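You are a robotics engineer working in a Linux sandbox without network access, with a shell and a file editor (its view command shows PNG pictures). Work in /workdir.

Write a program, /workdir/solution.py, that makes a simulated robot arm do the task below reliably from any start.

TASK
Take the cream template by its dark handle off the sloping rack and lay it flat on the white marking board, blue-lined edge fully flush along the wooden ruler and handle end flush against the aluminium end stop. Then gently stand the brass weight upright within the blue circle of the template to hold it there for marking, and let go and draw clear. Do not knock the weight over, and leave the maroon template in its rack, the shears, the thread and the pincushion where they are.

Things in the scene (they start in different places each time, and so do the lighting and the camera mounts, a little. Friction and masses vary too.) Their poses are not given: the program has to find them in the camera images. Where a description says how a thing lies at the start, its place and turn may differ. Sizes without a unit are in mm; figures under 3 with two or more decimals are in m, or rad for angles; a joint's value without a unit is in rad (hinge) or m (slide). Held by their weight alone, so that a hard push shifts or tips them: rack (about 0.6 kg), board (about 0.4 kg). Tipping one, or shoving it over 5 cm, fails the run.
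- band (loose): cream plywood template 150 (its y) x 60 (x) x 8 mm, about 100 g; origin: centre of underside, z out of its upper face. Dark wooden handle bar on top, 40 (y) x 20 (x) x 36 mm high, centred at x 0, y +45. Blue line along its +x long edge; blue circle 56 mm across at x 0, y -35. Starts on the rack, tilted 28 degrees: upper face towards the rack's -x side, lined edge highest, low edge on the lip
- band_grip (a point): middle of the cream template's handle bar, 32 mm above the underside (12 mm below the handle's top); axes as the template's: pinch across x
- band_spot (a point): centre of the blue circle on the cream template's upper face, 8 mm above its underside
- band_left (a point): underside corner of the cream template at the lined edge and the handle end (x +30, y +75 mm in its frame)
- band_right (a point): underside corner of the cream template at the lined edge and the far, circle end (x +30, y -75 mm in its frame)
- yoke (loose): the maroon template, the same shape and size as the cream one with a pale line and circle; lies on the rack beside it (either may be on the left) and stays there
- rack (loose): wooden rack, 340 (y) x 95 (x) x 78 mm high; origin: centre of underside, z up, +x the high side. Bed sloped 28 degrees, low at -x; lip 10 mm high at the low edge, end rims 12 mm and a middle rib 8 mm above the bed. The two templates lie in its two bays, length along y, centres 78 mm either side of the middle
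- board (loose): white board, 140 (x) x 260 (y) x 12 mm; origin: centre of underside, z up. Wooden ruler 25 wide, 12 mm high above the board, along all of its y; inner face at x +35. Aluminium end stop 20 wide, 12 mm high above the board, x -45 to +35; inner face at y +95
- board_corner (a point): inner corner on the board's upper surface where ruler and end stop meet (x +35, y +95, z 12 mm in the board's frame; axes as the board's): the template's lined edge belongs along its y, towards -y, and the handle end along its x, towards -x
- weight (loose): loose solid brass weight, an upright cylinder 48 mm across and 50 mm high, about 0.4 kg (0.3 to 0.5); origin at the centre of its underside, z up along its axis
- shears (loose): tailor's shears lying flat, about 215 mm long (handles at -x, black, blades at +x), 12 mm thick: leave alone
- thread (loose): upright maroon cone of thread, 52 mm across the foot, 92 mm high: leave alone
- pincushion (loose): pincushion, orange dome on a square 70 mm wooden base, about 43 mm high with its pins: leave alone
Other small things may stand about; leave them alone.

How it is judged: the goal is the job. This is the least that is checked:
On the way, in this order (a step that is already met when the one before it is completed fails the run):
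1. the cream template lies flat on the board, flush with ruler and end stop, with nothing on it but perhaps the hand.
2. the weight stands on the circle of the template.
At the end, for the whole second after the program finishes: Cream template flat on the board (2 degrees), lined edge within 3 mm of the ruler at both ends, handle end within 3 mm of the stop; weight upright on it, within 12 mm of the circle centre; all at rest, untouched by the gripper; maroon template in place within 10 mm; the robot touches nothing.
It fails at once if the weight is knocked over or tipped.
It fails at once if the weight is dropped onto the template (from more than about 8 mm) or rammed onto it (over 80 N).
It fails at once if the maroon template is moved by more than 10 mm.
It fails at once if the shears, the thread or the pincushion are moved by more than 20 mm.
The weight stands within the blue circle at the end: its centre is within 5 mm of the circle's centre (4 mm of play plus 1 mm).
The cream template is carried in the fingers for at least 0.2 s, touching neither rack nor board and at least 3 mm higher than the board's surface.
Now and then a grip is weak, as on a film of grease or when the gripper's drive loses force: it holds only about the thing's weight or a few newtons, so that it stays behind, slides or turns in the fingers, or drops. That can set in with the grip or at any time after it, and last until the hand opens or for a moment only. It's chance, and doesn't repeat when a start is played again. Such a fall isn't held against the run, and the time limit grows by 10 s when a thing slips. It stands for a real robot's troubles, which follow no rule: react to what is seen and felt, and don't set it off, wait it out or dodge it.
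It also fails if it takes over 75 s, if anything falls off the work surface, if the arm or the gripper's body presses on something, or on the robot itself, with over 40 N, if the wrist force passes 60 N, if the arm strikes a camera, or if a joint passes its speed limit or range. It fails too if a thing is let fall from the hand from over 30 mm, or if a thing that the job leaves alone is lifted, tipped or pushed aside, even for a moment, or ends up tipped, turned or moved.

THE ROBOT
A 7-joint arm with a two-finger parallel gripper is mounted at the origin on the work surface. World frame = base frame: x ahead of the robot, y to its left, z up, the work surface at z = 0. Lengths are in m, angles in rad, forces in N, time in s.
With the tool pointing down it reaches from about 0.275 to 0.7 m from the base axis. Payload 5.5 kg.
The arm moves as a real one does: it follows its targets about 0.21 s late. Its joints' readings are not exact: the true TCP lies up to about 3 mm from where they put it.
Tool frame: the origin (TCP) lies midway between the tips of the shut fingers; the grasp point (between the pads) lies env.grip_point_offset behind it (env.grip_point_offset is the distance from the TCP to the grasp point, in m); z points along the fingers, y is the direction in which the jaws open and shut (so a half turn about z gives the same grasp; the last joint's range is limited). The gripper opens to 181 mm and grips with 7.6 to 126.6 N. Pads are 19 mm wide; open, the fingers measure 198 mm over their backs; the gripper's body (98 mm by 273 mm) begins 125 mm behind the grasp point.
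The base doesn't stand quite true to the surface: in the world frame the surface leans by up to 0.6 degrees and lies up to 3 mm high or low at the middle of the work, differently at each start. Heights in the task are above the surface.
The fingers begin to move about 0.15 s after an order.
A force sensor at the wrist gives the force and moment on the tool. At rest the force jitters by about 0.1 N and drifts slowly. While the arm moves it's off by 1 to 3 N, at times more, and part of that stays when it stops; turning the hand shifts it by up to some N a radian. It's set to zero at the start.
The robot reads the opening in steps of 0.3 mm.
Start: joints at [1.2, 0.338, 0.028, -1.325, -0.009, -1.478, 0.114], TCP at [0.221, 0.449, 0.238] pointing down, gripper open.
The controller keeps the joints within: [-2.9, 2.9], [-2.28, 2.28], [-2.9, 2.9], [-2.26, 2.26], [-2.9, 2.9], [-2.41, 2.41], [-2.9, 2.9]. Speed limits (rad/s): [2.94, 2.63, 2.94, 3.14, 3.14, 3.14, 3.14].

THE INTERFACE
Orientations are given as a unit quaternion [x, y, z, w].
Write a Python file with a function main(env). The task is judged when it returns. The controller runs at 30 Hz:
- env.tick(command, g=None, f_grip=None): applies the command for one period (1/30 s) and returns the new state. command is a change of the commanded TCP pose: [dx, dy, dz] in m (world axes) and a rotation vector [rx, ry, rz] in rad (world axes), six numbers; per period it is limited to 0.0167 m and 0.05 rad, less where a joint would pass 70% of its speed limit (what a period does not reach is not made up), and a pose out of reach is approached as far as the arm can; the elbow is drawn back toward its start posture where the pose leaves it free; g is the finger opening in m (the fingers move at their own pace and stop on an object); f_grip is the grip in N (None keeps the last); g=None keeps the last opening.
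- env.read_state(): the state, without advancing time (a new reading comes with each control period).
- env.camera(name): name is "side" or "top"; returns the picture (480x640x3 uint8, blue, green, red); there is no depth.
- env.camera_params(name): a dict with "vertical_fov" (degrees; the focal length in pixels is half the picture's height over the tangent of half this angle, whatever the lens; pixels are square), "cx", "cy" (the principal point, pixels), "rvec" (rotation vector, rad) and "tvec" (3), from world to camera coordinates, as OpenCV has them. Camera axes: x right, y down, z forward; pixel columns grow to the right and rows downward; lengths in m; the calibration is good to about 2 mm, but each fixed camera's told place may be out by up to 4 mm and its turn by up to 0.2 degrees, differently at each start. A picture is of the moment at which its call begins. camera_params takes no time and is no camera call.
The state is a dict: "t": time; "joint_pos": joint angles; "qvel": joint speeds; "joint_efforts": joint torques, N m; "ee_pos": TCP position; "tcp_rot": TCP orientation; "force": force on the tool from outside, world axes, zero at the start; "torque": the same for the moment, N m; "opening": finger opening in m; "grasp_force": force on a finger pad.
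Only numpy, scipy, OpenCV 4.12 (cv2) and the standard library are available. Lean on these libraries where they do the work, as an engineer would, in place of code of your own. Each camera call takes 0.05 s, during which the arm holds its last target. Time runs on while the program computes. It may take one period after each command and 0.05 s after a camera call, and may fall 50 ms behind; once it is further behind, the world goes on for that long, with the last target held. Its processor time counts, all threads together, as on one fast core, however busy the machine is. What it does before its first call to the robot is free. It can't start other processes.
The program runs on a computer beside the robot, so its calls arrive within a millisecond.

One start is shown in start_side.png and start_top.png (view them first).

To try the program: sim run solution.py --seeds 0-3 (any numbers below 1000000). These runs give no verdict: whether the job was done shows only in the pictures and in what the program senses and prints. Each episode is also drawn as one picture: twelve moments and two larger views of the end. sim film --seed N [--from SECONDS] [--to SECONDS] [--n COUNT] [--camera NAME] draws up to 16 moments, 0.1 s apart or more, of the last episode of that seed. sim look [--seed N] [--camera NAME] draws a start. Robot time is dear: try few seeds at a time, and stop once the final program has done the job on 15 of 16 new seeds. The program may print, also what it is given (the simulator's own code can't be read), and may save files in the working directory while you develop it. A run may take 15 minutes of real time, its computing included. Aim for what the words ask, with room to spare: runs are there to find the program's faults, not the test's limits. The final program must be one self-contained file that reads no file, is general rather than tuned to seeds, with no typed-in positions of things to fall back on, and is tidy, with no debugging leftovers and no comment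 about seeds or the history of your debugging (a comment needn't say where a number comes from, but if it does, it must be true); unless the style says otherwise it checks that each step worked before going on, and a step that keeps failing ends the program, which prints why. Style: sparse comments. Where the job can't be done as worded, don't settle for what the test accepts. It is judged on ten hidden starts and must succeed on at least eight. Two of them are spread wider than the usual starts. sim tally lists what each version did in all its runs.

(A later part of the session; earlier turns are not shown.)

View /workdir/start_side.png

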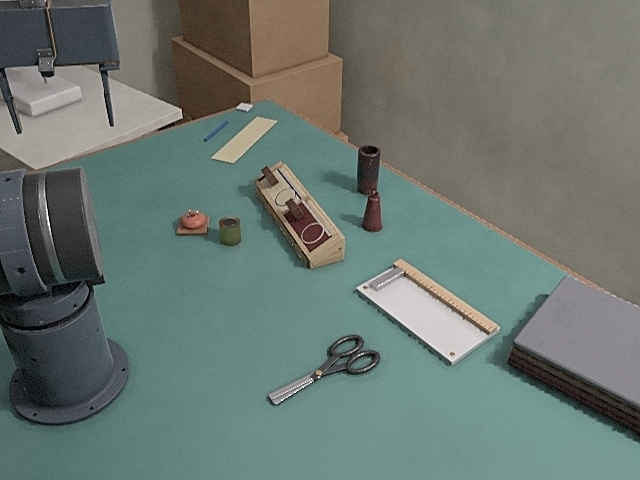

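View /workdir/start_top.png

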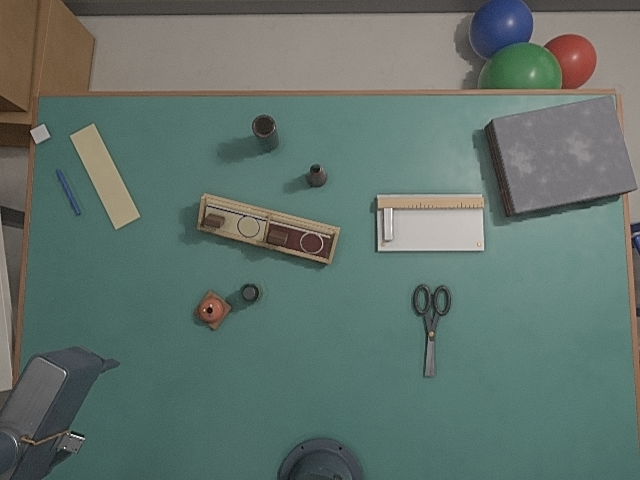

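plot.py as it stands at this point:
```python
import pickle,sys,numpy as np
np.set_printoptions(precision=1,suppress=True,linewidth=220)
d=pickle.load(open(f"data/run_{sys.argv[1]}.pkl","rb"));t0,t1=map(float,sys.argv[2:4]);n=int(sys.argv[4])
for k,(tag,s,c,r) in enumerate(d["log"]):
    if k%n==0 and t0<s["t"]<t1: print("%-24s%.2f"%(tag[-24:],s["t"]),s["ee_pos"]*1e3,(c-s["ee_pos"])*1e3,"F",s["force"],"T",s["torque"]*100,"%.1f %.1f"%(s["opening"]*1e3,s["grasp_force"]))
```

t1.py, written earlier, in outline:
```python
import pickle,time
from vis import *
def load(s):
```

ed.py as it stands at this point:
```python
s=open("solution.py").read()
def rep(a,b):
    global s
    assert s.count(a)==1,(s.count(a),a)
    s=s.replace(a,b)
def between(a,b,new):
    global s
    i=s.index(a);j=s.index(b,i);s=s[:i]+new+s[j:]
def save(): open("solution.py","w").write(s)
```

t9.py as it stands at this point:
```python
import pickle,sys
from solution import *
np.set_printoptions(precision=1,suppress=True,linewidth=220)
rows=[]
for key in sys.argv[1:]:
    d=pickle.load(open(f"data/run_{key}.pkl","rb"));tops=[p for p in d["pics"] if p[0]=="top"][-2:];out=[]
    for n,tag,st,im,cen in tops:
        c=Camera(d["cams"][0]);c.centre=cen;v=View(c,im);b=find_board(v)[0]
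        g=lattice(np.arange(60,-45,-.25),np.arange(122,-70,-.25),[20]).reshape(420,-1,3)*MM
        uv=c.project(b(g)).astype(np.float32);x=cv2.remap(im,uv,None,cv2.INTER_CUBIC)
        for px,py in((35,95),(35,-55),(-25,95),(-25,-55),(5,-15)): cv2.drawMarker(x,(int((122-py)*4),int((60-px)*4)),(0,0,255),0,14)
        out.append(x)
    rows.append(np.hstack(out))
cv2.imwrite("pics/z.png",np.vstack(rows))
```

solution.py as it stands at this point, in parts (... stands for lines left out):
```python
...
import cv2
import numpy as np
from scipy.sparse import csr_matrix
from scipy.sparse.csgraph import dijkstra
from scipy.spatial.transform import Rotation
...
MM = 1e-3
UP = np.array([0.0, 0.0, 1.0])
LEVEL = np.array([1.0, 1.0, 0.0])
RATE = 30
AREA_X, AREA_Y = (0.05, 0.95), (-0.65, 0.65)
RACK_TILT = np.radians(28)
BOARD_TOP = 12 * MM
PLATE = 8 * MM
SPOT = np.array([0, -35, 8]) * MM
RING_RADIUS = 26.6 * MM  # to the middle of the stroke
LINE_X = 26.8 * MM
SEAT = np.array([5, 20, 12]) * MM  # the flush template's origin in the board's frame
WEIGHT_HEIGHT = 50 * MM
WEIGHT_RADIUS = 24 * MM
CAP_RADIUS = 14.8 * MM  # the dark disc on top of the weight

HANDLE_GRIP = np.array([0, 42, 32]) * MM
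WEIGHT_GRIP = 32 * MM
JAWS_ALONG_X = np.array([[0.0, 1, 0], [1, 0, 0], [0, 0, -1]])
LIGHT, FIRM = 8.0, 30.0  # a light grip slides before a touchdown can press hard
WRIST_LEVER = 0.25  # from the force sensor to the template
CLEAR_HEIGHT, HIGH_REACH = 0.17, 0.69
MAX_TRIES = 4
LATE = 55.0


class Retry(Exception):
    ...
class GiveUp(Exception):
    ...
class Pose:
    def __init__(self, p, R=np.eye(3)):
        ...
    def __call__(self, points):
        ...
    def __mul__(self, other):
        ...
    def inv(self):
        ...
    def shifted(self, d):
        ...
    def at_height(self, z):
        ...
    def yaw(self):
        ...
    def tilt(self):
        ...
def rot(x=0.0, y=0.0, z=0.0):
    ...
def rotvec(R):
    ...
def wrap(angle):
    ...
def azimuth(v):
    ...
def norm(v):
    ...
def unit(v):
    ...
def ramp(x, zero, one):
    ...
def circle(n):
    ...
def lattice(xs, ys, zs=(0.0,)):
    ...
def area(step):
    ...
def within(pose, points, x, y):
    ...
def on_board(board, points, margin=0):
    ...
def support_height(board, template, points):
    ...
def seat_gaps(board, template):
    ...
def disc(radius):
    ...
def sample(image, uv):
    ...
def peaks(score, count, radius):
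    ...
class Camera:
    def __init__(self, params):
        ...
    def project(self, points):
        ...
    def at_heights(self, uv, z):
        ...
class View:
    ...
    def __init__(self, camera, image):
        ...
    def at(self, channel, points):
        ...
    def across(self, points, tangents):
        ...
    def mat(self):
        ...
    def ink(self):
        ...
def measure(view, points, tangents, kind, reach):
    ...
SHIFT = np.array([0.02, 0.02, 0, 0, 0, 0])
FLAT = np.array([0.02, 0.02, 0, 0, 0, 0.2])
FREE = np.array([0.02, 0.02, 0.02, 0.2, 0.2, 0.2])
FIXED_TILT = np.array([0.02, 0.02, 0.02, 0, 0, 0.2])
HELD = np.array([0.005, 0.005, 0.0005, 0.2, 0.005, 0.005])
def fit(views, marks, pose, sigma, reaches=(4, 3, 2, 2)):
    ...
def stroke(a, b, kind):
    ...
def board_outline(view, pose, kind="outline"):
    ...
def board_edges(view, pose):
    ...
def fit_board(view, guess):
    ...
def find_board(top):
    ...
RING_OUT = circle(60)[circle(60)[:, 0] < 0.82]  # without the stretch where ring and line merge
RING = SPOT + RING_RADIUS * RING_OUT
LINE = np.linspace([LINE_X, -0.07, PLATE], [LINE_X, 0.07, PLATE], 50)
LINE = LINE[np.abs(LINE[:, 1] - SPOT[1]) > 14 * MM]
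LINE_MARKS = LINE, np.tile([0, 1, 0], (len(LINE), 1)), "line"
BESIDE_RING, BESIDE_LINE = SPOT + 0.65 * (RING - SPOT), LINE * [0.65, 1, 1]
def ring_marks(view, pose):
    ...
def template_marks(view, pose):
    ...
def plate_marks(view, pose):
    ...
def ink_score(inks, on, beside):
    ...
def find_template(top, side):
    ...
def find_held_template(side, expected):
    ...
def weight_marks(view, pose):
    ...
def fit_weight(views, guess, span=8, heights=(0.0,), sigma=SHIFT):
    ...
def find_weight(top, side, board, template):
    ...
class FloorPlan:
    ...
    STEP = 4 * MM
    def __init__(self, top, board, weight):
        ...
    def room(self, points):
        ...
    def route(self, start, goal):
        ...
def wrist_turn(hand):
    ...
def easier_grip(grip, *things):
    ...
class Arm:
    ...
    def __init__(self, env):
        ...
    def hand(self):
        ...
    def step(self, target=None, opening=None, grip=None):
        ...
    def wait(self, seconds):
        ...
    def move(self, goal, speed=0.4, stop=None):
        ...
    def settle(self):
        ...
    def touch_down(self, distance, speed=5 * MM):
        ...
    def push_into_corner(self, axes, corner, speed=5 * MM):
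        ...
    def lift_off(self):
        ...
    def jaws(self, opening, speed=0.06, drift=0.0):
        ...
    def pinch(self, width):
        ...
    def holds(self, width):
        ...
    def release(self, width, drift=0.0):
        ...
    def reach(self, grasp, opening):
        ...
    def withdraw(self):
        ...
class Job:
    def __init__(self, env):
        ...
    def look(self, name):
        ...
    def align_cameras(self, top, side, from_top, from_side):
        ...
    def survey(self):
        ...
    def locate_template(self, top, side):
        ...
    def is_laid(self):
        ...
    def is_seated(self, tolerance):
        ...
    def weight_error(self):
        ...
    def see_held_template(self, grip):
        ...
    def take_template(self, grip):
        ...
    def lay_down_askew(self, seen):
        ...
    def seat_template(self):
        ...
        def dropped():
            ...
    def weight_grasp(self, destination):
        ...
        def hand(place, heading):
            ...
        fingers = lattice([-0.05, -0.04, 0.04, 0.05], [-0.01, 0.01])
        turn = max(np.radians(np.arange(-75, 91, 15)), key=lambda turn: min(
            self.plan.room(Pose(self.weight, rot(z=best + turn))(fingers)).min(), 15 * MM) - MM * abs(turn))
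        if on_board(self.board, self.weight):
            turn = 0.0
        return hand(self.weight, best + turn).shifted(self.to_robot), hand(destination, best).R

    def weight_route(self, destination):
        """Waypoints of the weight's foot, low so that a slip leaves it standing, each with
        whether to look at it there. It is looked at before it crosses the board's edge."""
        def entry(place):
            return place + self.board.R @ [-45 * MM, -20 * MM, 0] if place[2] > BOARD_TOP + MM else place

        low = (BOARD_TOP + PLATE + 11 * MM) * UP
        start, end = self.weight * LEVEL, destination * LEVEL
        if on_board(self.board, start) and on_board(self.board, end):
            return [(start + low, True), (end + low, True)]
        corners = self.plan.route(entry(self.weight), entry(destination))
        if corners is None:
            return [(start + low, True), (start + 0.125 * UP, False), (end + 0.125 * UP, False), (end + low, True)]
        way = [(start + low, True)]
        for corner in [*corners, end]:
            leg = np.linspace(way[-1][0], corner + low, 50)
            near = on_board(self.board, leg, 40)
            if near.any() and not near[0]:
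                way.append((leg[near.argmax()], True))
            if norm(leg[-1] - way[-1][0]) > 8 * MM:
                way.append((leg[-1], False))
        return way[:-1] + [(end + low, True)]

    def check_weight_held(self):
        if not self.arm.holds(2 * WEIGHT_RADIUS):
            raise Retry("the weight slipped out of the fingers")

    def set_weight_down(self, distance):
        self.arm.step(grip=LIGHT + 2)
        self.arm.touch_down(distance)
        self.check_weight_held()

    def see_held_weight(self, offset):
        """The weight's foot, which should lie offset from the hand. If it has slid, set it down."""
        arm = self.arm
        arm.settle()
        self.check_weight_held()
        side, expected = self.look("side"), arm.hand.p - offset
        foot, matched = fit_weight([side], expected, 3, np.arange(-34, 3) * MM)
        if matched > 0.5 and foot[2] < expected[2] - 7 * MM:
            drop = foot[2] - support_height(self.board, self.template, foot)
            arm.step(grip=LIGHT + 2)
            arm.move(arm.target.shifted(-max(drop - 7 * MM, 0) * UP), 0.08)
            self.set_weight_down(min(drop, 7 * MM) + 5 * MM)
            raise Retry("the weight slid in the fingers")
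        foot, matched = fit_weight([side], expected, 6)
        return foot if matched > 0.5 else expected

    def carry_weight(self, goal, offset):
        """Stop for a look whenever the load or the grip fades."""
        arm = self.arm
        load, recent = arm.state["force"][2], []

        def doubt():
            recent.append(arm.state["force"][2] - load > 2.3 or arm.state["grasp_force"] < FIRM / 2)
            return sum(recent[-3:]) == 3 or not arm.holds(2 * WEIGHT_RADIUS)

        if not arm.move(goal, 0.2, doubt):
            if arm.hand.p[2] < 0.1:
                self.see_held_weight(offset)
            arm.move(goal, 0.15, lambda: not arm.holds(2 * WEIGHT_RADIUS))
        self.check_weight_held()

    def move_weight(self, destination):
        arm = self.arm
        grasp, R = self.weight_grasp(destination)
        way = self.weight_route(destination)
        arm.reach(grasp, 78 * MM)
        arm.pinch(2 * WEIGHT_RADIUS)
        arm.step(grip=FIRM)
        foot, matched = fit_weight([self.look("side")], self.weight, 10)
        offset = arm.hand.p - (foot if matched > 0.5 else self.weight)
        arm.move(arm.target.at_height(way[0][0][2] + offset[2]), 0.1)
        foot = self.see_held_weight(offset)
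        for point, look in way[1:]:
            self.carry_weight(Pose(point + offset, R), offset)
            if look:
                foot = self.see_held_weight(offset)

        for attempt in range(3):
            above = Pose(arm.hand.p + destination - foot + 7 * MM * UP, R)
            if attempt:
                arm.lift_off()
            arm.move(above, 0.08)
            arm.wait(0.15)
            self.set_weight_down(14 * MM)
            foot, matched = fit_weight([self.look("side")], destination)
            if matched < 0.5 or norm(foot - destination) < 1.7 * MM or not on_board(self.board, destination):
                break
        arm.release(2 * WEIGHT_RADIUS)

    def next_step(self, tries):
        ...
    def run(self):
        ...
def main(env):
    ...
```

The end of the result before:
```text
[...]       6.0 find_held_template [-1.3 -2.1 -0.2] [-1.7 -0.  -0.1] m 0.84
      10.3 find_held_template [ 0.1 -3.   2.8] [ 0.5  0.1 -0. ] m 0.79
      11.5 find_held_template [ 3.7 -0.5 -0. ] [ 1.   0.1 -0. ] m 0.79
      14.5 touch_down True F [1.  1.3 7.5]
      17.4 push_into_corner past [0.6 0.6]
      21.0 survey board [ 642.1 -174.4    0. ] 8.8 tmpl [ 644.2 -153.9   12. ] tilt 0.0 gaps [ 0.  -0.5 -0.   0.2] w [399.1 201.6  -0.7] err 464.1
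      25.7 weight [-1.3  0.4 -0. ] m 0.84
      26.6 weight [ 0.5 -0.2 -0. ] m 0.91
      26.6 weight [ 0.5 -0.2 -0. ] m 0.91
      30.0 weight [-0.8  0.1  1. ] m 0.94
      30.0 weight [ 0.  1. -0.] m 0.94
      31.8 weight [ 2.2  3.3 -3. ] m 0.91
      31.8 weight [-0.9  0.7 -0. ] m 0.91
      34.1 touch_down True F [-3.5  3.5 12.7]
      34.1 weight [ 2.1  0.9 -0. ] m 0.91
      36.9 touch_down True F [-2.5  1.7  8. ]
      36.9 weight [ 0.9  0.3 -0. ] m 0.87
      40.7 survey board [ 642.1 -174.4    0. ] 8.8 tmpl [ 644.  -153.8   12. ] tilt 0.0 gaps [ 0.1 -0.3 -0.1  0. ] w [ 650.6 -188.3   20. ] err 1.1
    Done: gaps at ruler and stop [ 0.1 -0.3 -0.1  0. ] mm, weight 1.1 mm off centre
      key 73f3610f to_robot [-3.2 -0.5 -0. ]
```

```bash
cd /workdir; python3 plot.py 05c62e0f 24.3 26.2 2; echo; python3 plot.py df89857f 22.8 28.7 5; cat > t10.py <<'E'
import pickle,sys
from solution import *
from t1 import crop
out=[]
for key,ts in (("df89857f",(8.7,23.6,24.6,26.0,27.5,28.5)),("05c62e0f",(25.1,33.8,34.7,36.3,38.5,40.3)),("7f739aa5",(26.4,27.4,28.1,30.0,31.7,35.2))):
    d=pickle.load(open(f"data/run_{key}.pkl","rb"))
    for t in ts:
        n,tag,st,im,cen=min((p for p in d["pics"] if p[0]=="side"),key=lambda p:abs(p[2]["t"]-t))
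        c=Camera(d["cams"][1]);c.centre=cen;p=st["ee_pos"];print(key,t,(p*1e3).round(1))
        out.append(crop(c,im,p,p[None],31,5) if t>10 else cv2.resize(im,(315,315)))
cv2.imwrite("pics/z2.png",np.vstack([np.hstack(out[i:i+6]) for i in(0,6,12)]))
E
python3 t10.py; sed -i 's/\[-2:\];out/[-3:];out/' t9.py; python3 t9.py adcd5cc0 05c62e0f
```

View /workdir/pics/z2.png

View /workdir/pics/z.png

```text
pinch.jaws              24.36 [416.8 134.9  23.7] [ 0.8 -0.3 -1.5] F [-0.3 -0.3  0. ] T [-1.9  1.1 -0.4] 76.2 0.0
pinch.jaws              24.43 [416.6 135.   23.5] [ 0.9 -0.4 -1.4] F [-0.2 -0.4  0.3] T [-1.8  0.4 -0. ] 72.4 0.0
pinch.jaws              24.49 [416.5 135.1  23.4] [ 1.1 -0.5 -1.3] F [-0.2 -0.3  0.5] T [-2.   0.9 -0.5] 68.7 0.0
pinch.jaws              24.56 [416.3 135.2  23.2] [ 1.2 -0.6 -1.1] F [-0.2 -0.4  0.3] T [-1.9  0.8 -0.2] 64.6 0.0
pinch.jaws              24.62 [416.2 135.3  23.1] [ 1.4 -0.7 -1. ] F [-0.4 -0.5  0.2] T [-1.6  0.3 -0.2] 60.9 0.0
pinch.jaws              24.69 [416.1 135.3  23. ] [ 1.5 -0.7 -0.9] F [-0.   0.1 -0. ] T [ 1.2  2.1 -0.3] 56.8 0.0
jaws.wait               24.76 [416.2 134.9  22.9] [ 1.3 -0.3 -0.8] F [ 0.  -0.2  0.1] T [-2.6 -0.3 -0.2] 52.7 0.0
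jaws.wait               24.82 [416.2 134.7  22.9] [ 1.3 -0.1 -0.7] F [-0.7  1.   1.1] T [58.4 55.  -0.7] 49.0 2.0
jaws.wait               24.89 [416.3 134.7  22.8] [ 1.3 -0.  -0.7] F [-1.2  1.1  5.5] T [38.2 34.2 -0.8] 47.9 8.0
jaws.wait               24.96 [416.3 134.6  22.8] [ 1.2  0.  -0.7] F [-2.5  1.2 10.7] T [42.2 69.8 -1.2] 47.9 8.0
move_weight.pinch       25.02 [416.3 134.6  22.7] [ 1.2  0.  -0.6] F [-3.4  1.3 15.7] T [ 43.7 103.6  -1.2] 47.9 8.0
move_weight.move        25.14 [416.1 134.3  22.5] [ 1.4  0.3 -0.4] F [0.3 0.5 1.5] T [15.6 -6.4  0.1] 47.6 15.3
move_weight.move        25.21 [416.  134.2  22.5] [1.5 0.4 0.8] F [-0.2  0.2 -1. ] T [11.7  0.9 -0.2] 47.6 15.5
move_weight.move        25.27 [416.3 134.3  22.8] [1.2 0.3 3. ] F [-0.3  0.2 -1.6] T [ 7.6 16.7 -0.4] 47.6 15.5
move_weight.move        25.34 [417.  134.4  23.9] [0.5 0.2 6. ] F [-1.2  0.3 -1.5] T [ 7.3 19.1  0. ] 47.6 15.5
move_weight.move        25.41 [416.3 133.9  25.7] [1.2 0.7 9.7] F [ 1.2  0.5 -0.7] T [  0.7 -21.2   0.4] 47.6 15.5
move_weight.move        25.48 [413.4 132.6  28.4] [ 4.1  2.  13.3] F [-1.2  0.2 -1.8] T [-6.6 -1.9 -0.1] 47.6 15.5
move_weight.move        25.54 [412.6 132.3  33. ] [ 4.9  2.3 13.5] F [-2.3  0.3 -2.3] T [ 7.6 24.9  0.2] 47.6 15.5
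move_weight.move        25.61 [414.3 133.1  38.9] [ 3.3  1.5 10.9] F [-0.1 -0.7 -2. ] T [ 5.7 16.6  0.2] 47.6 15.5
move_weight.move        25.68 [416.1 133.9  44.5] [1.4 0.8 7.2] F [-0.1 -0.3 -1. ] T [ 5.4 11.5 -0.7] 47.3 15.5
settle.wait             25.74 [417.  134.2  48.6] [0.5 0.4 3.4] F [ 0.1  0.1 -0.4] T [ 7.1 13.7 -0.5] 46.9 15.5
settle.wait             25.81 [417.5 134.3  51.4] [0.1 0.4 0.7] F [-3.2  8.1 28.7] T [84.1 11.7 -5.4] 39.8 16.3
settle.wait             25.88 [419.  134.4  53.6] [-1.4  0.2 -1.6] F [-3.7  3.5 20.5] T [60.1 67.8  0.2] 28.6 13.6
settle.wait             25.94 [418.5 134.3  54.2] [-0.9  0.3 -2.2] F [-3.4  2.3 20.8] T [53.3 63.2 -1.2] 26.2 15.1
release.jaws            26.01 [417.9 134.6  54.3] [-0.4  0.  -2.3] F [-3.6  3.2 21.6] T [73.3 76.7 -0.7] 25.5 15.4
release.jaws            26.07 [417.6 135.   54.4] [-0.1 -0.4 -2.3] F [-3.6  3.1 22. ] T [72.  81.2 -1.6] 25.2 15.5
release.jaws            26.14 [417.4 135.3  54.4] [ 0.1 -0.7 -2.3] F [-3.3  2.8 18.3] T [62.4 75.5 -1.1] 25.2 12.3

pinch.jaws              22.95 [435.2 179.8  20. ] [-0.6 -0.3  0. ] F [-0.2  0.6 -0.5] T [ 1.6  1.7 -0.1] 74.5 0.0
pinch.jaws              23.12 [434.9 179.7  19.5] [-0.3 -0.2  0.5] F [-0.2  0.7 -0.1] T [ 1.7  1.7 -0. ] 64.6 0.0
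pinch.jaws              23.28 [434.9 179.7  19.4] [-0.3 -0.2  0.5] F [ 0.1  0.5 -0.2] T [ 1.3  0.6 -0.5] 54.7 0.0
jaws.wait               23.45 [434.9 179.7  19.4] [-0.2 -0.2  0.6] F [0.9 0.5 0.3] T [  0.6 -16.6   0. ] 47.9 8.0
<lambda>.move_weight    23.62 [434.9 179.7  19.4] [-0.2 -0.2  0.6] F [1.1 0.4 0.3] T [ -3.7 -26.   -0.1] 47.6 30.0
move_weight.move        23.83 [434.9 179.7  19.4] [-0.2 -0.2  4. ] F [1.1 0.6 0.1] T [ -3.6 -25.6   0.3] 47.6 30.0
move_weight.move        24.00 [431.5 178.1  20. ] [ 3.1  1.4 15.4] F [ 0.1  0.3 -6.1] T [ 1.5 -1.   0.3] 47.6 30.0
move_weight.move        24.17 [430.3 178.5  31.6] [ 4.3  1.  15.9] F [-0.5  1.8 -4.8] T [ 1.8 -0.2  0.2] 47.6 30.0
settle.wait             24.33 [434.5 180.6  45.4] [ 0.1 -1.1  5.5] F [ 0.1  1.  -3.1] T [ 3.6 -2.9  0.2] 47.6 30.0
settle.wait             24.50 [434.6 180.   49.2] [-0.  -0.5  1.7] F [ 0.4  0.9 -5.3] T [ 4.4 -1.1 -0.2] 47.6 30.0
carry_weight.move       24.72 [434.5 179.5  49.7] [0.6 0.2 1.2] F [ 0.1  0.1 -4.9] T [0.1 1.2 0.3] 47.6 30.0
carry_weight.move       24.88 [436.6 181.   51.4] [ 2.8  0.5 -0.5] F [-1.5  1.  -4.8] T [2.7 9.1 0.5] 47.6 30.0
carry_weight.move       25.05 [443.1 182.7  54.2] [ 3.9  1.8 -3.3] F [-0.3  1.7 -4.1] T [1.3 5.8 0.7] 47.6 30.0
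carry_weight.move       25.22 [449.6 185.   53.8] [ 3.9  2.2 -2.8] F [-0.8  0.6 -4.8] T [1.8 4.  0.5] 47.6 30.0
settle.wait             25.38 [455.5 186.9  53.2] [ 0.7  1.3 -2.2] F [ 0.1  0.2 -5. ] T [ 2.6 -0.7 -0.1] 47.6 30.0
settle.wait             25.55 [457.9 188.1  52.9] [-1.7  0.1 -2. ] F [ 0.2  0.2 -4.1] T [-1.7 -2.4 -0.1] 47.6 30.0
see_held_weight.settle  25.72 [457.3 188.4  52.2] [-1.2 -0.2 -1.3] F [-0.4  0.  -4.9] T [ 0.1  3.9 -0.2] 47.6 30.0
see_held_weight.settle  25.88 [457.3 188.2  51.9] [-1.2 -0.  -1. ] F [-0.1 -0.8 -4.5] T [-5.4  1.4  0.6] 47.6 30.0
carry_weight.move       26.10 [457.2 190.3  50.9] [-0.4 -1.9  0. ] F [-0.3 -0.3 -4.6] T [ 0.2  2.2 -0.1] 47.6 30.0
carry_weight.move       26.27 [457.8 188.9  50.3] [12.9  4.6  0.6] F [-1.9 -0.7 -5.1] T [-10.2  24.2   0.3] 47.6 30.0
carry_weight.move       26.43 [473.  194.4  51.4] [26.8  9.6 -0.5] F [ 0.1 -0.3 -6.1] T [-1.3  9.3 -0.1] 47.6 30.0
carry_weight.move       26.60 [499.1 204.   50.7] [24.9  8.8  0.2] F [-1.1 -0.3 -3.4] T [ 3.3 -4.6  0. ] 47.6 30.0
carry_weight.move       26.77 [520.2 211.6  48.9] [11.5  3.9  2. ] F [ 0.7  1.6 -4.3] T [  6.5 -14.9   0.6] 47.6 30.0
carry_weight.move       26.93 [530.6 214.6  49.6] [14.2  4.6  1.3] F [-1.5 -0.3 -5.5] T [-3.2 10.8  0.3] 47.6 30.0
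carry_weight.move       27.10 [547.1 220.   52.3] [21.3  6.1 -1.4] F [-1.5  0.7 -3.1] T [-1.7  7.9 -0.1] 47.6 30.0
settle.wait             27.27 [566.6 226.2  51. ] [11.7  2.8 -0.1] F [ 1.2 -0.7 -4.5] T [  4.9 -11.   -0.2] 47.6 30.0
settle.wait             27.43 [575.4 228.3  49.5] [2.9 0.7 1.4] F [ 0.3  0.1 -4.8] T [ 2.9 -6.3  0.3] 47.6 30.0
move_weight.move        27.65 [577.9 228.9  50.6] [0.6 0.3 0.2] F [-0.2  0.1 -4.9] T [ 0.4 -0.2 -0.4] 47.6 30.0
move_weight.move        27.82 [579.2 229.9  51. ] [ 2.   2.8 -2.1] F [-0.2 -0.  -4.6] T [-3.3  2.9  0.2] 47.6 30.0
move_weight.move        27.98 [581.9 233.3  49.1] [ 2.   3.  -2.1] F [ 0.1  0.6 -4.6] T [ 1.3  0.9 -0.3] 47.6 30.0
e_weight.set_weight_down28.15 [583.4 236.   46.3] [0.7 0.5 0.6] F [-0.6 -0.5 -3.3] T [-8.7 11.1  0.6] 47.6 10.0
g.touch_down            28.32 [583.9 236.2  46.2] [0.2 0.3 0.5] F [-5.3 -1.4  7.8] T [-31.9 151.9   0.8] 47.6 10.0
touch_down.wait         28.48 [583.9 236.2  46.1] [0.2 0.3 0.1] F [-9.3 -1.4 20.3] T [-29.1 262.9   4. ] 47.6 10.0
df89857f 8.7 [572.7 292.6 158.6]
df89857f 23.6 [434.9 179.7  19.4]
df89857f 24.6 [434.5 179.7  49.5]
df89857f 26.0 [457.1 189.5  51.4]
df89857f 27.5 [577.  228.5  50.2]
df89857f 28.5 [583.9 236.2  46.1]
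05c62e0f 25.1 [416.3 134.5  22.7]
05c62e0f 33.8 [423.3 127.7  24.2]
05c62e0f 34.7 [423.5 126.5  53.4]
05c62e0f 36.3 [556.6 142.3  55. ]
05c62e0f 38.5 [685.2  68.5  54.6]
05c62e0f 40.3 [693.4  74.8  47.9]
7f739aa5 26.4 [412.4 101.8  22.8]
7f739aa5 27.4 [412.5 100.9  53.4]
7f739aa5 28.1 [418.2 111.2  54.9]
7f739aa5 30.0 [552.5 245.1  54.2]
7f739aa5 31.7 [559.4 249.   47.8]
7f739aa5 35.2 [552.9 241.1  45.4]
```

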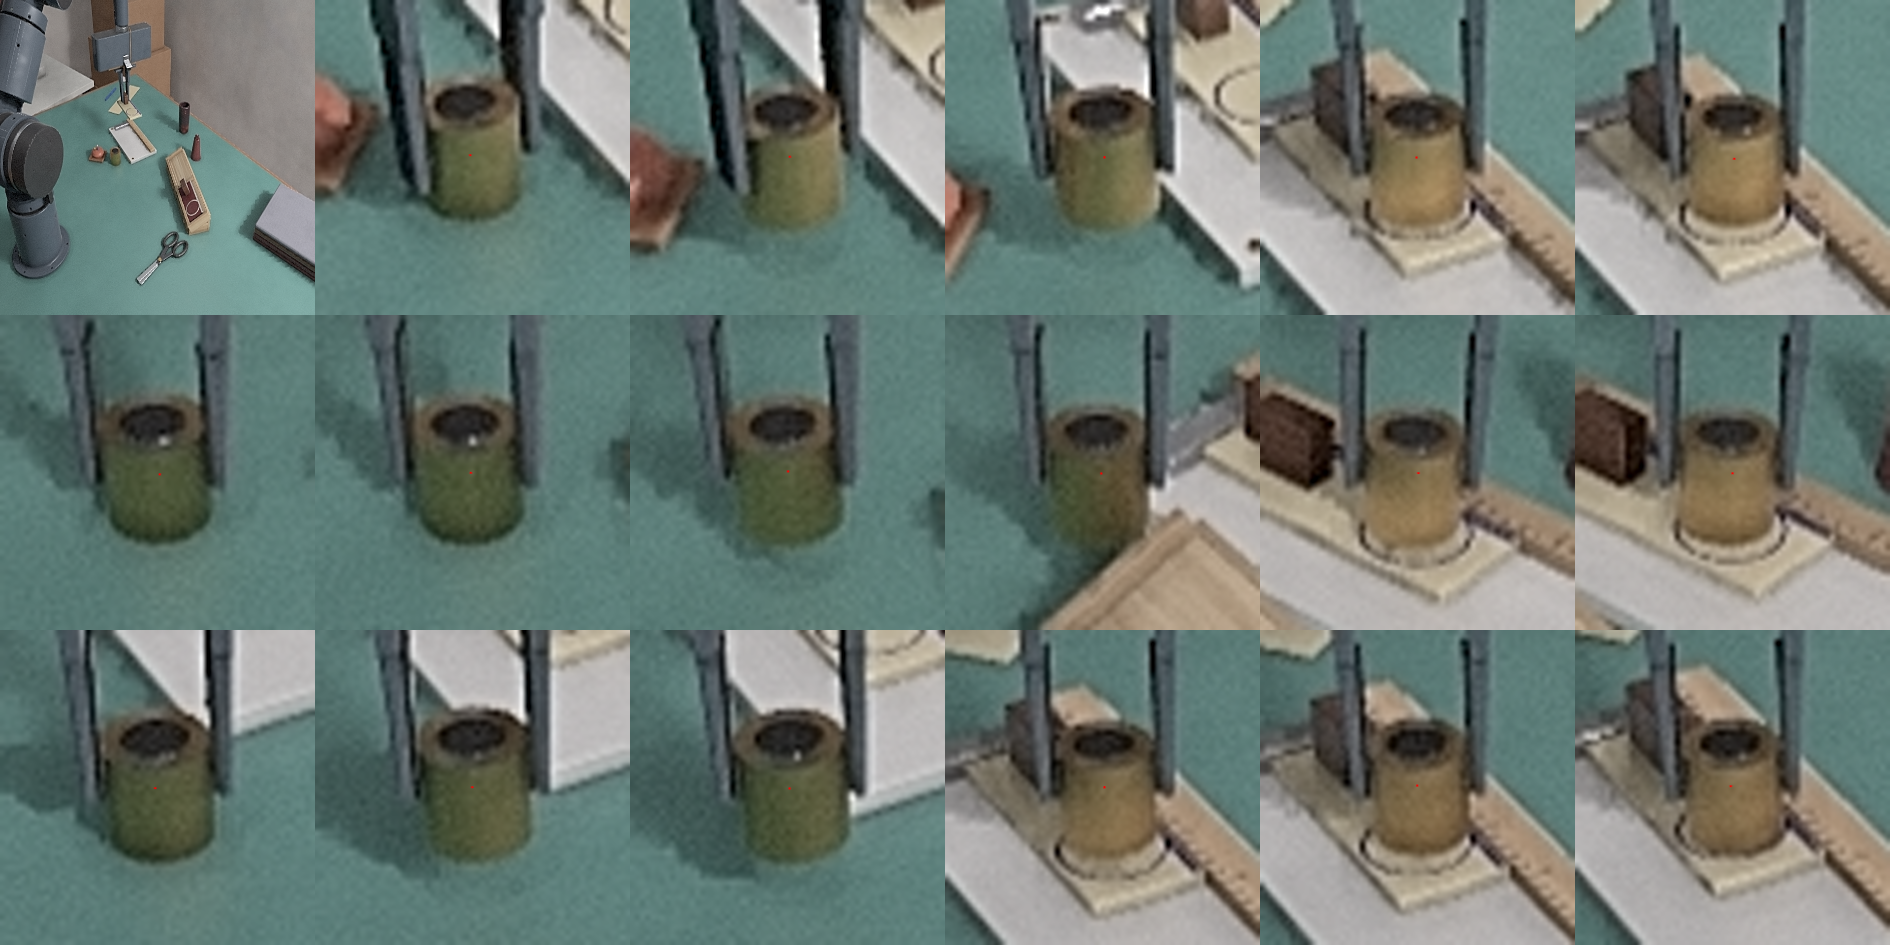

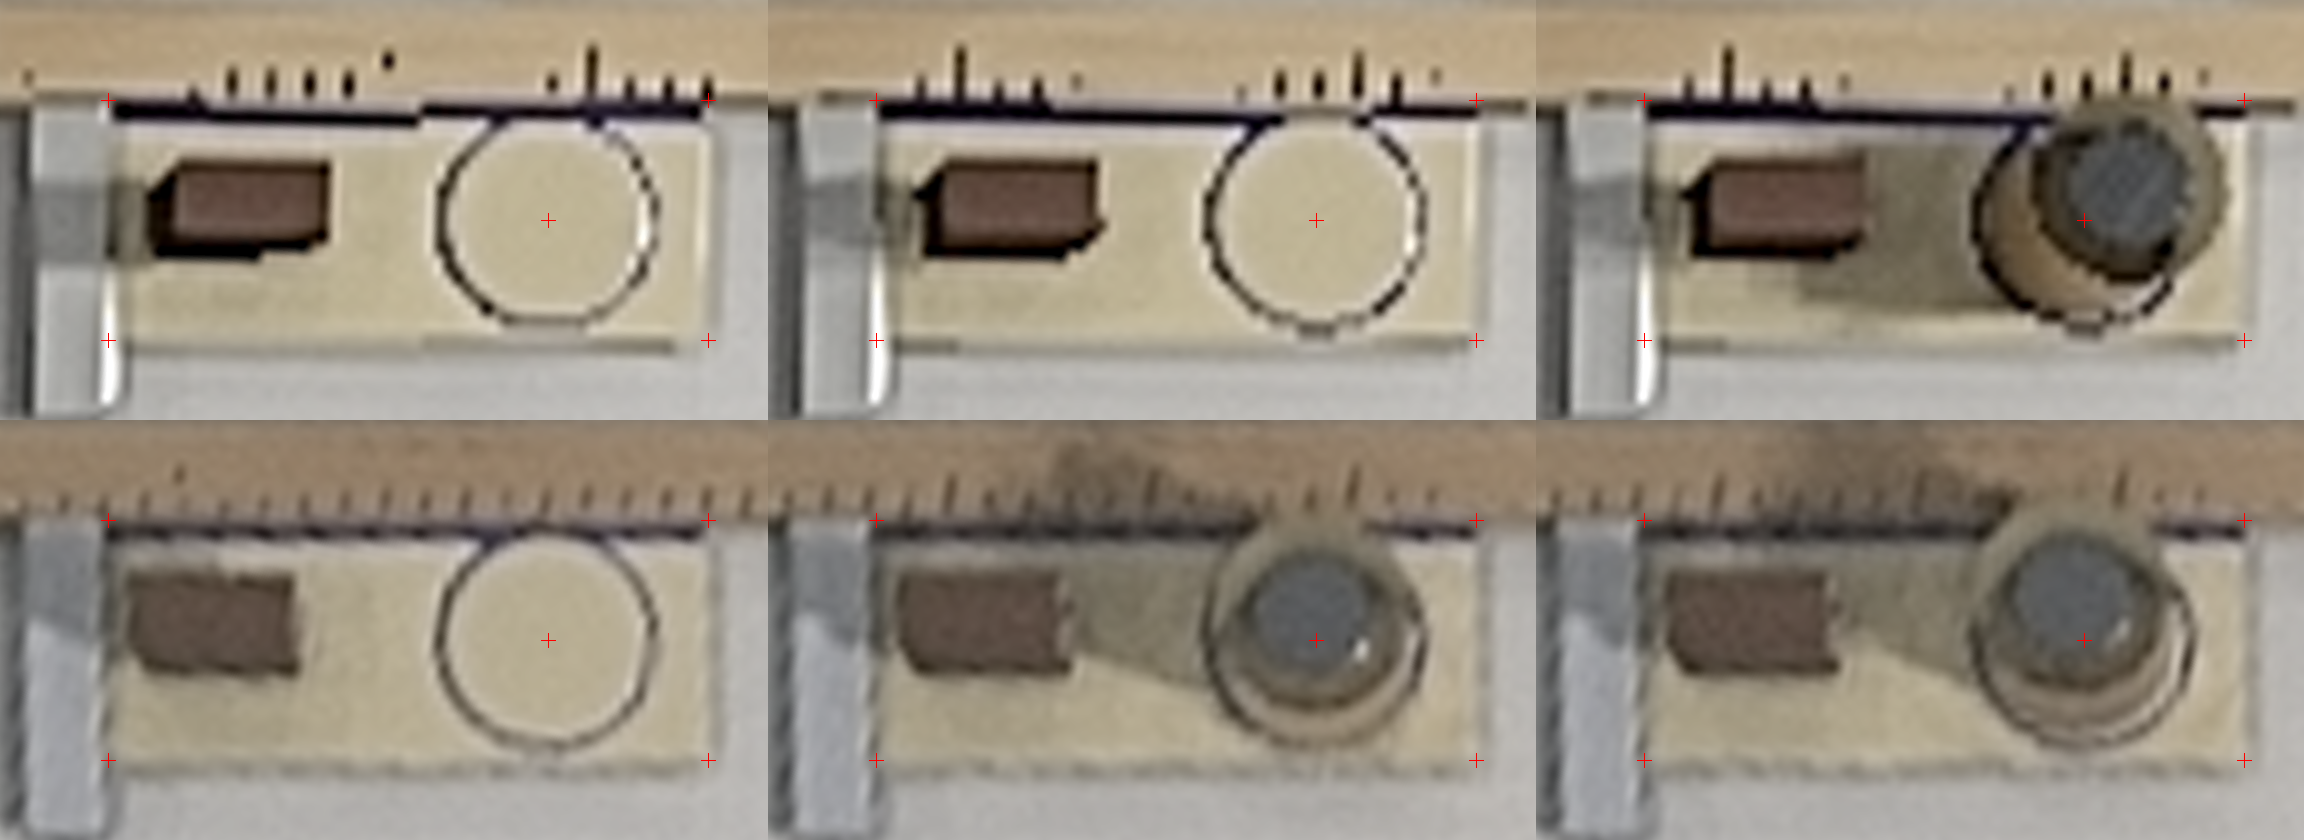

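```bash
cd /workdir; python3 - <<'E'
from ed import *
import ed
rep("WEIGHT_GRIP = 32 * MM","WEIGHT_GRIP = 30 * MM")
rep("LIGHT, FIRM = 8.0, 30.0","LIGHT, FIRM = 8.0, 45.0")
between("    def weight_route(","    def check_weight_held",'''    def weight_route(self, destination):
        """Waypoints of the weight's foot, low so that a slip leaves it standing, each with
        whether to look at it there. It is looked at before it crosses the board's edge."""
        def entry(place):
            return place + self.board.R @ [-45 * MM, -20 * MM, 0] if place[2] > BOARD_TOP + MM else place

        skim, over_board, over_all = 14 * MM * UP, 33 * MM * UP, 0.125 * UP
        start, end = self.weight * LEVEL, destination * LEVEL
        way = [(self.weight + skim, True)]
        if on_board(self.board, start) and on_board(self.board, end):
            return way + [(start + over_board, False), (end + over_board, True)]
        corners = self.plan.route(entry(self.weight), entry(destination))
        if corners is None:
            return way + [(start + over_all, False), (end + over_all, False), (end + over_board, True)]
        here, height = start, skim
        for corner in [*corners, end]:
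            leg = np.linspace(here, corner, 50)
            near = on_board(self.board, leg, 42)
            if near.any() and height is skim:
                here, height = leg[near.argmax()], over_board
                way += [(here + skim, False)] * bool(norm(here - start) > 8 * MM) + [(here + height, True)]
            if norm(corner - here) > 8 * MM:
                here = corner
                way.append((here + height, False))
        return way[:-1] + [(end + height, True)]

''')
between("    def see_held_weight(","    def carry_weight",'''    def see_held_weight(self, offset):
        """The weight's foot, which should lie offset from the hand. One camera cannot tell
        nearer from lower, but only lower is likely. If it has slid far, set it down."""
        arm = self.arm
        arm.settle()
        self.check_weight_held()
        side, expected = self.look("side"), arm.hand.p - offset
        foot, matched = fit_weight([side], expected, 3, np.arange(-34, 5, 2) * MM)
        if matched < 0.5:
            return expected
        sight = foot - side.camera.centre
        foot -= sight * ((foot - expected)[:2] @ sight[:2]) / (sight[:2] @ sight[:2])
        if foot[2] < expected[2] - 9 * MM:
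            drop = max(foot[2] - support_height(self.board, self.template, foot), 0)
            arm.step(grip=LIGHT + 2)
            arm.move(arm.target.shifted(-max(drop - 7 * MM, 0) * UP), 0.08)
            self.set_weight_down(min(drop, 7 * MM) + 4 * MM)
            raise Retry("the weight slid in the fingers")
        return foot

''')
rep("        arm.move(arm.target.at_height(way[0][0][2] + offset[2]), 0.1)\n        foot = self.see_held_weight(offset)\n",
    "        arm.move(arm.target.at_height(way[0][0][2] + offset[2]), 0.06)\n        foot = self.see_held_weight(offset)\n")
rep("        if not arm.move(goal, 0.2, doubt):","        speed = 0.16 if norm((goal.p - arm.target.p) * LEVEL) > 0.02 else 0.08\n        if not arm.move(goal, speed, doubt):")
rep("arm.move(goal, 0.15, lambda","arm.move(goal, speed, lambda")
rep('''            above = Pose(arm.hand.p + destination - foot + 7 * MM * UP, R)
''','''            above = Pose(arm.hand.p + destination - foot + 6.5 * MM * UP, R)
''')
ed.save()
E
cat > t11.py <<'E'
import pickle,sys,glob
from solution import *
np.set_printoptions(precision=1,suppress=True,linewidth=220)
def m2(v,p): return template_marks(v,p)+[stroke([-30,70,8],[-30,-70,8],"edge")]
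def m3(v,p): return template_marks(v,p)+[stroke([-30,70,8],[-30,-70,8],"edge"),stroke([10,28,44],[10,62,44],"edge")]
def m4(v,p): return template_marks(v,p)+[stroke([-30,70,8],[-30,-70,8],"edge"),stroke([10,28,44],[10,62,44],"edge")] if v.camera.centre[2]>1 else ring_marks(v,p)+[stroke([-30,70,8],[-30,-70,8],"edge"),stroke([-30,70,0],[-30,-70,0],"edge")]
for f in glob.glob("data/run_*.pkl"):
    d=pickle.load(open(f,"rb"));P=d["pics"]
    idx=[i for i,p in enumerate(P) if p[0]=="top"][1:-1]
    for i in idx:
        V=[]
        for k in(0,1):
            c=Camera(d["cams"][k]);c.centre=P[i+k][4];V.append(View(c,P[i+k][3]))
        b=find_board(V[0])[0];T,m=fit(V[:1],template_marks,b*Pose(SEAT),FLAT,(2,1.5))
        if m<.75: continue
        V[1].camera.centre=V[1].camera.centre+T.p-fit(V[1:],ring_marks,T,SHIFT,(3,2,1.5))[0].p
        print(f[9:17],*[seat_gaps(b,fit(vs,mk,T,FLAT,(1.5,1.5,1.5))[0])[:3]*1e3 for vs,mk in((V[:1],template_marks),(V[:1],m2),(V[:1],m3),(V[1:],m4),(V,m4))])
E
python3 t11.py
```

```text
74cfe384 [-0.1  0.2  0.6] [-0.4  0.   0.6] [-0.2  0.   0.6] [0.4 0.6 0.7] [0.1 0.3 0.6]
48ada37a [-0.2 -0.4 -0.3] [-0.5 -0.3 -0.2] [-0.3 -0.4 -0.3] [ 1.  -0.3 -0.4] [ 0.1 -0.4 -0.3]
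df89857f [-0.7 -0.9 -0.4] [-0.8 -0.9 -0.3] [-0.7 -1.  -0.4] [-0.9  0.2  0.2] [-0.8 -0.7 -0.3]
73f3610f [ 0.  -0.5 -0. ] [-0.4 -0.6  0. ] [-0.1 -0.7 -0. ] [0.9 0.  0. ] [ 0.3 -0.4 -0. ]
05c62e0f [-0.4 -0.1 -0.3] [-0.3 -0.1 -0.3] [-0.2 -0.2 -0.4] [ 1.1  1.  -0.3] [ 0.   0.  -0.4]
05c62e0f [-0.5 -0.1 -0.3] [-0.3 -0.1 -0.3] [-0.2 -0.2 -0.4] [ 1.   1.1 -0.2] [ 0.  -0.  -0.3]
05c62e0f [-0.4 -0.3 -0.4] [-0.3 -0.3 -0.4] [-0.2 -0.3 -0.4] [ 4.1 -1.2 -1.1] [ 0.1 -0.3 -0.5]
adcd5cc0 [ 1.6 -1.  -0.5] [ 1.  -0.9 -0.4] [ 1.2 -1.  -0.4] [0.3 0.1 0.1] [ 0.8 -0.6 -0.2]
adcd5cc0 [-0.7  0.4  0.4] [-0.3  0.1  0.2] [ 0.6 -0.2 -0. ] [0.6 0.6 0.2] [0.6 0.1 0.1]
7f739aa5 [ 0.   0.  -0.1] [-0.2 -0.1 -0.1] [-0.  -0.2 -0.1] [0.1 0.3 0. ] [ 0.1  0.  -0.1]
43dcf876 [-0.9 -0.8  1.3] [-0.7 -0.7  1.3] [-0.7 -0.7  1.3] [ 1.2 -0.9  1. ] [-0.2 -0.7  1.3]
aeab2762 [-0.1  0.1  0.6] [-0.3 -0.   0.6] [-0.1 -0.1  0.5] [0.3 0.4 0.6] [-0.   0.1  0.6]
```

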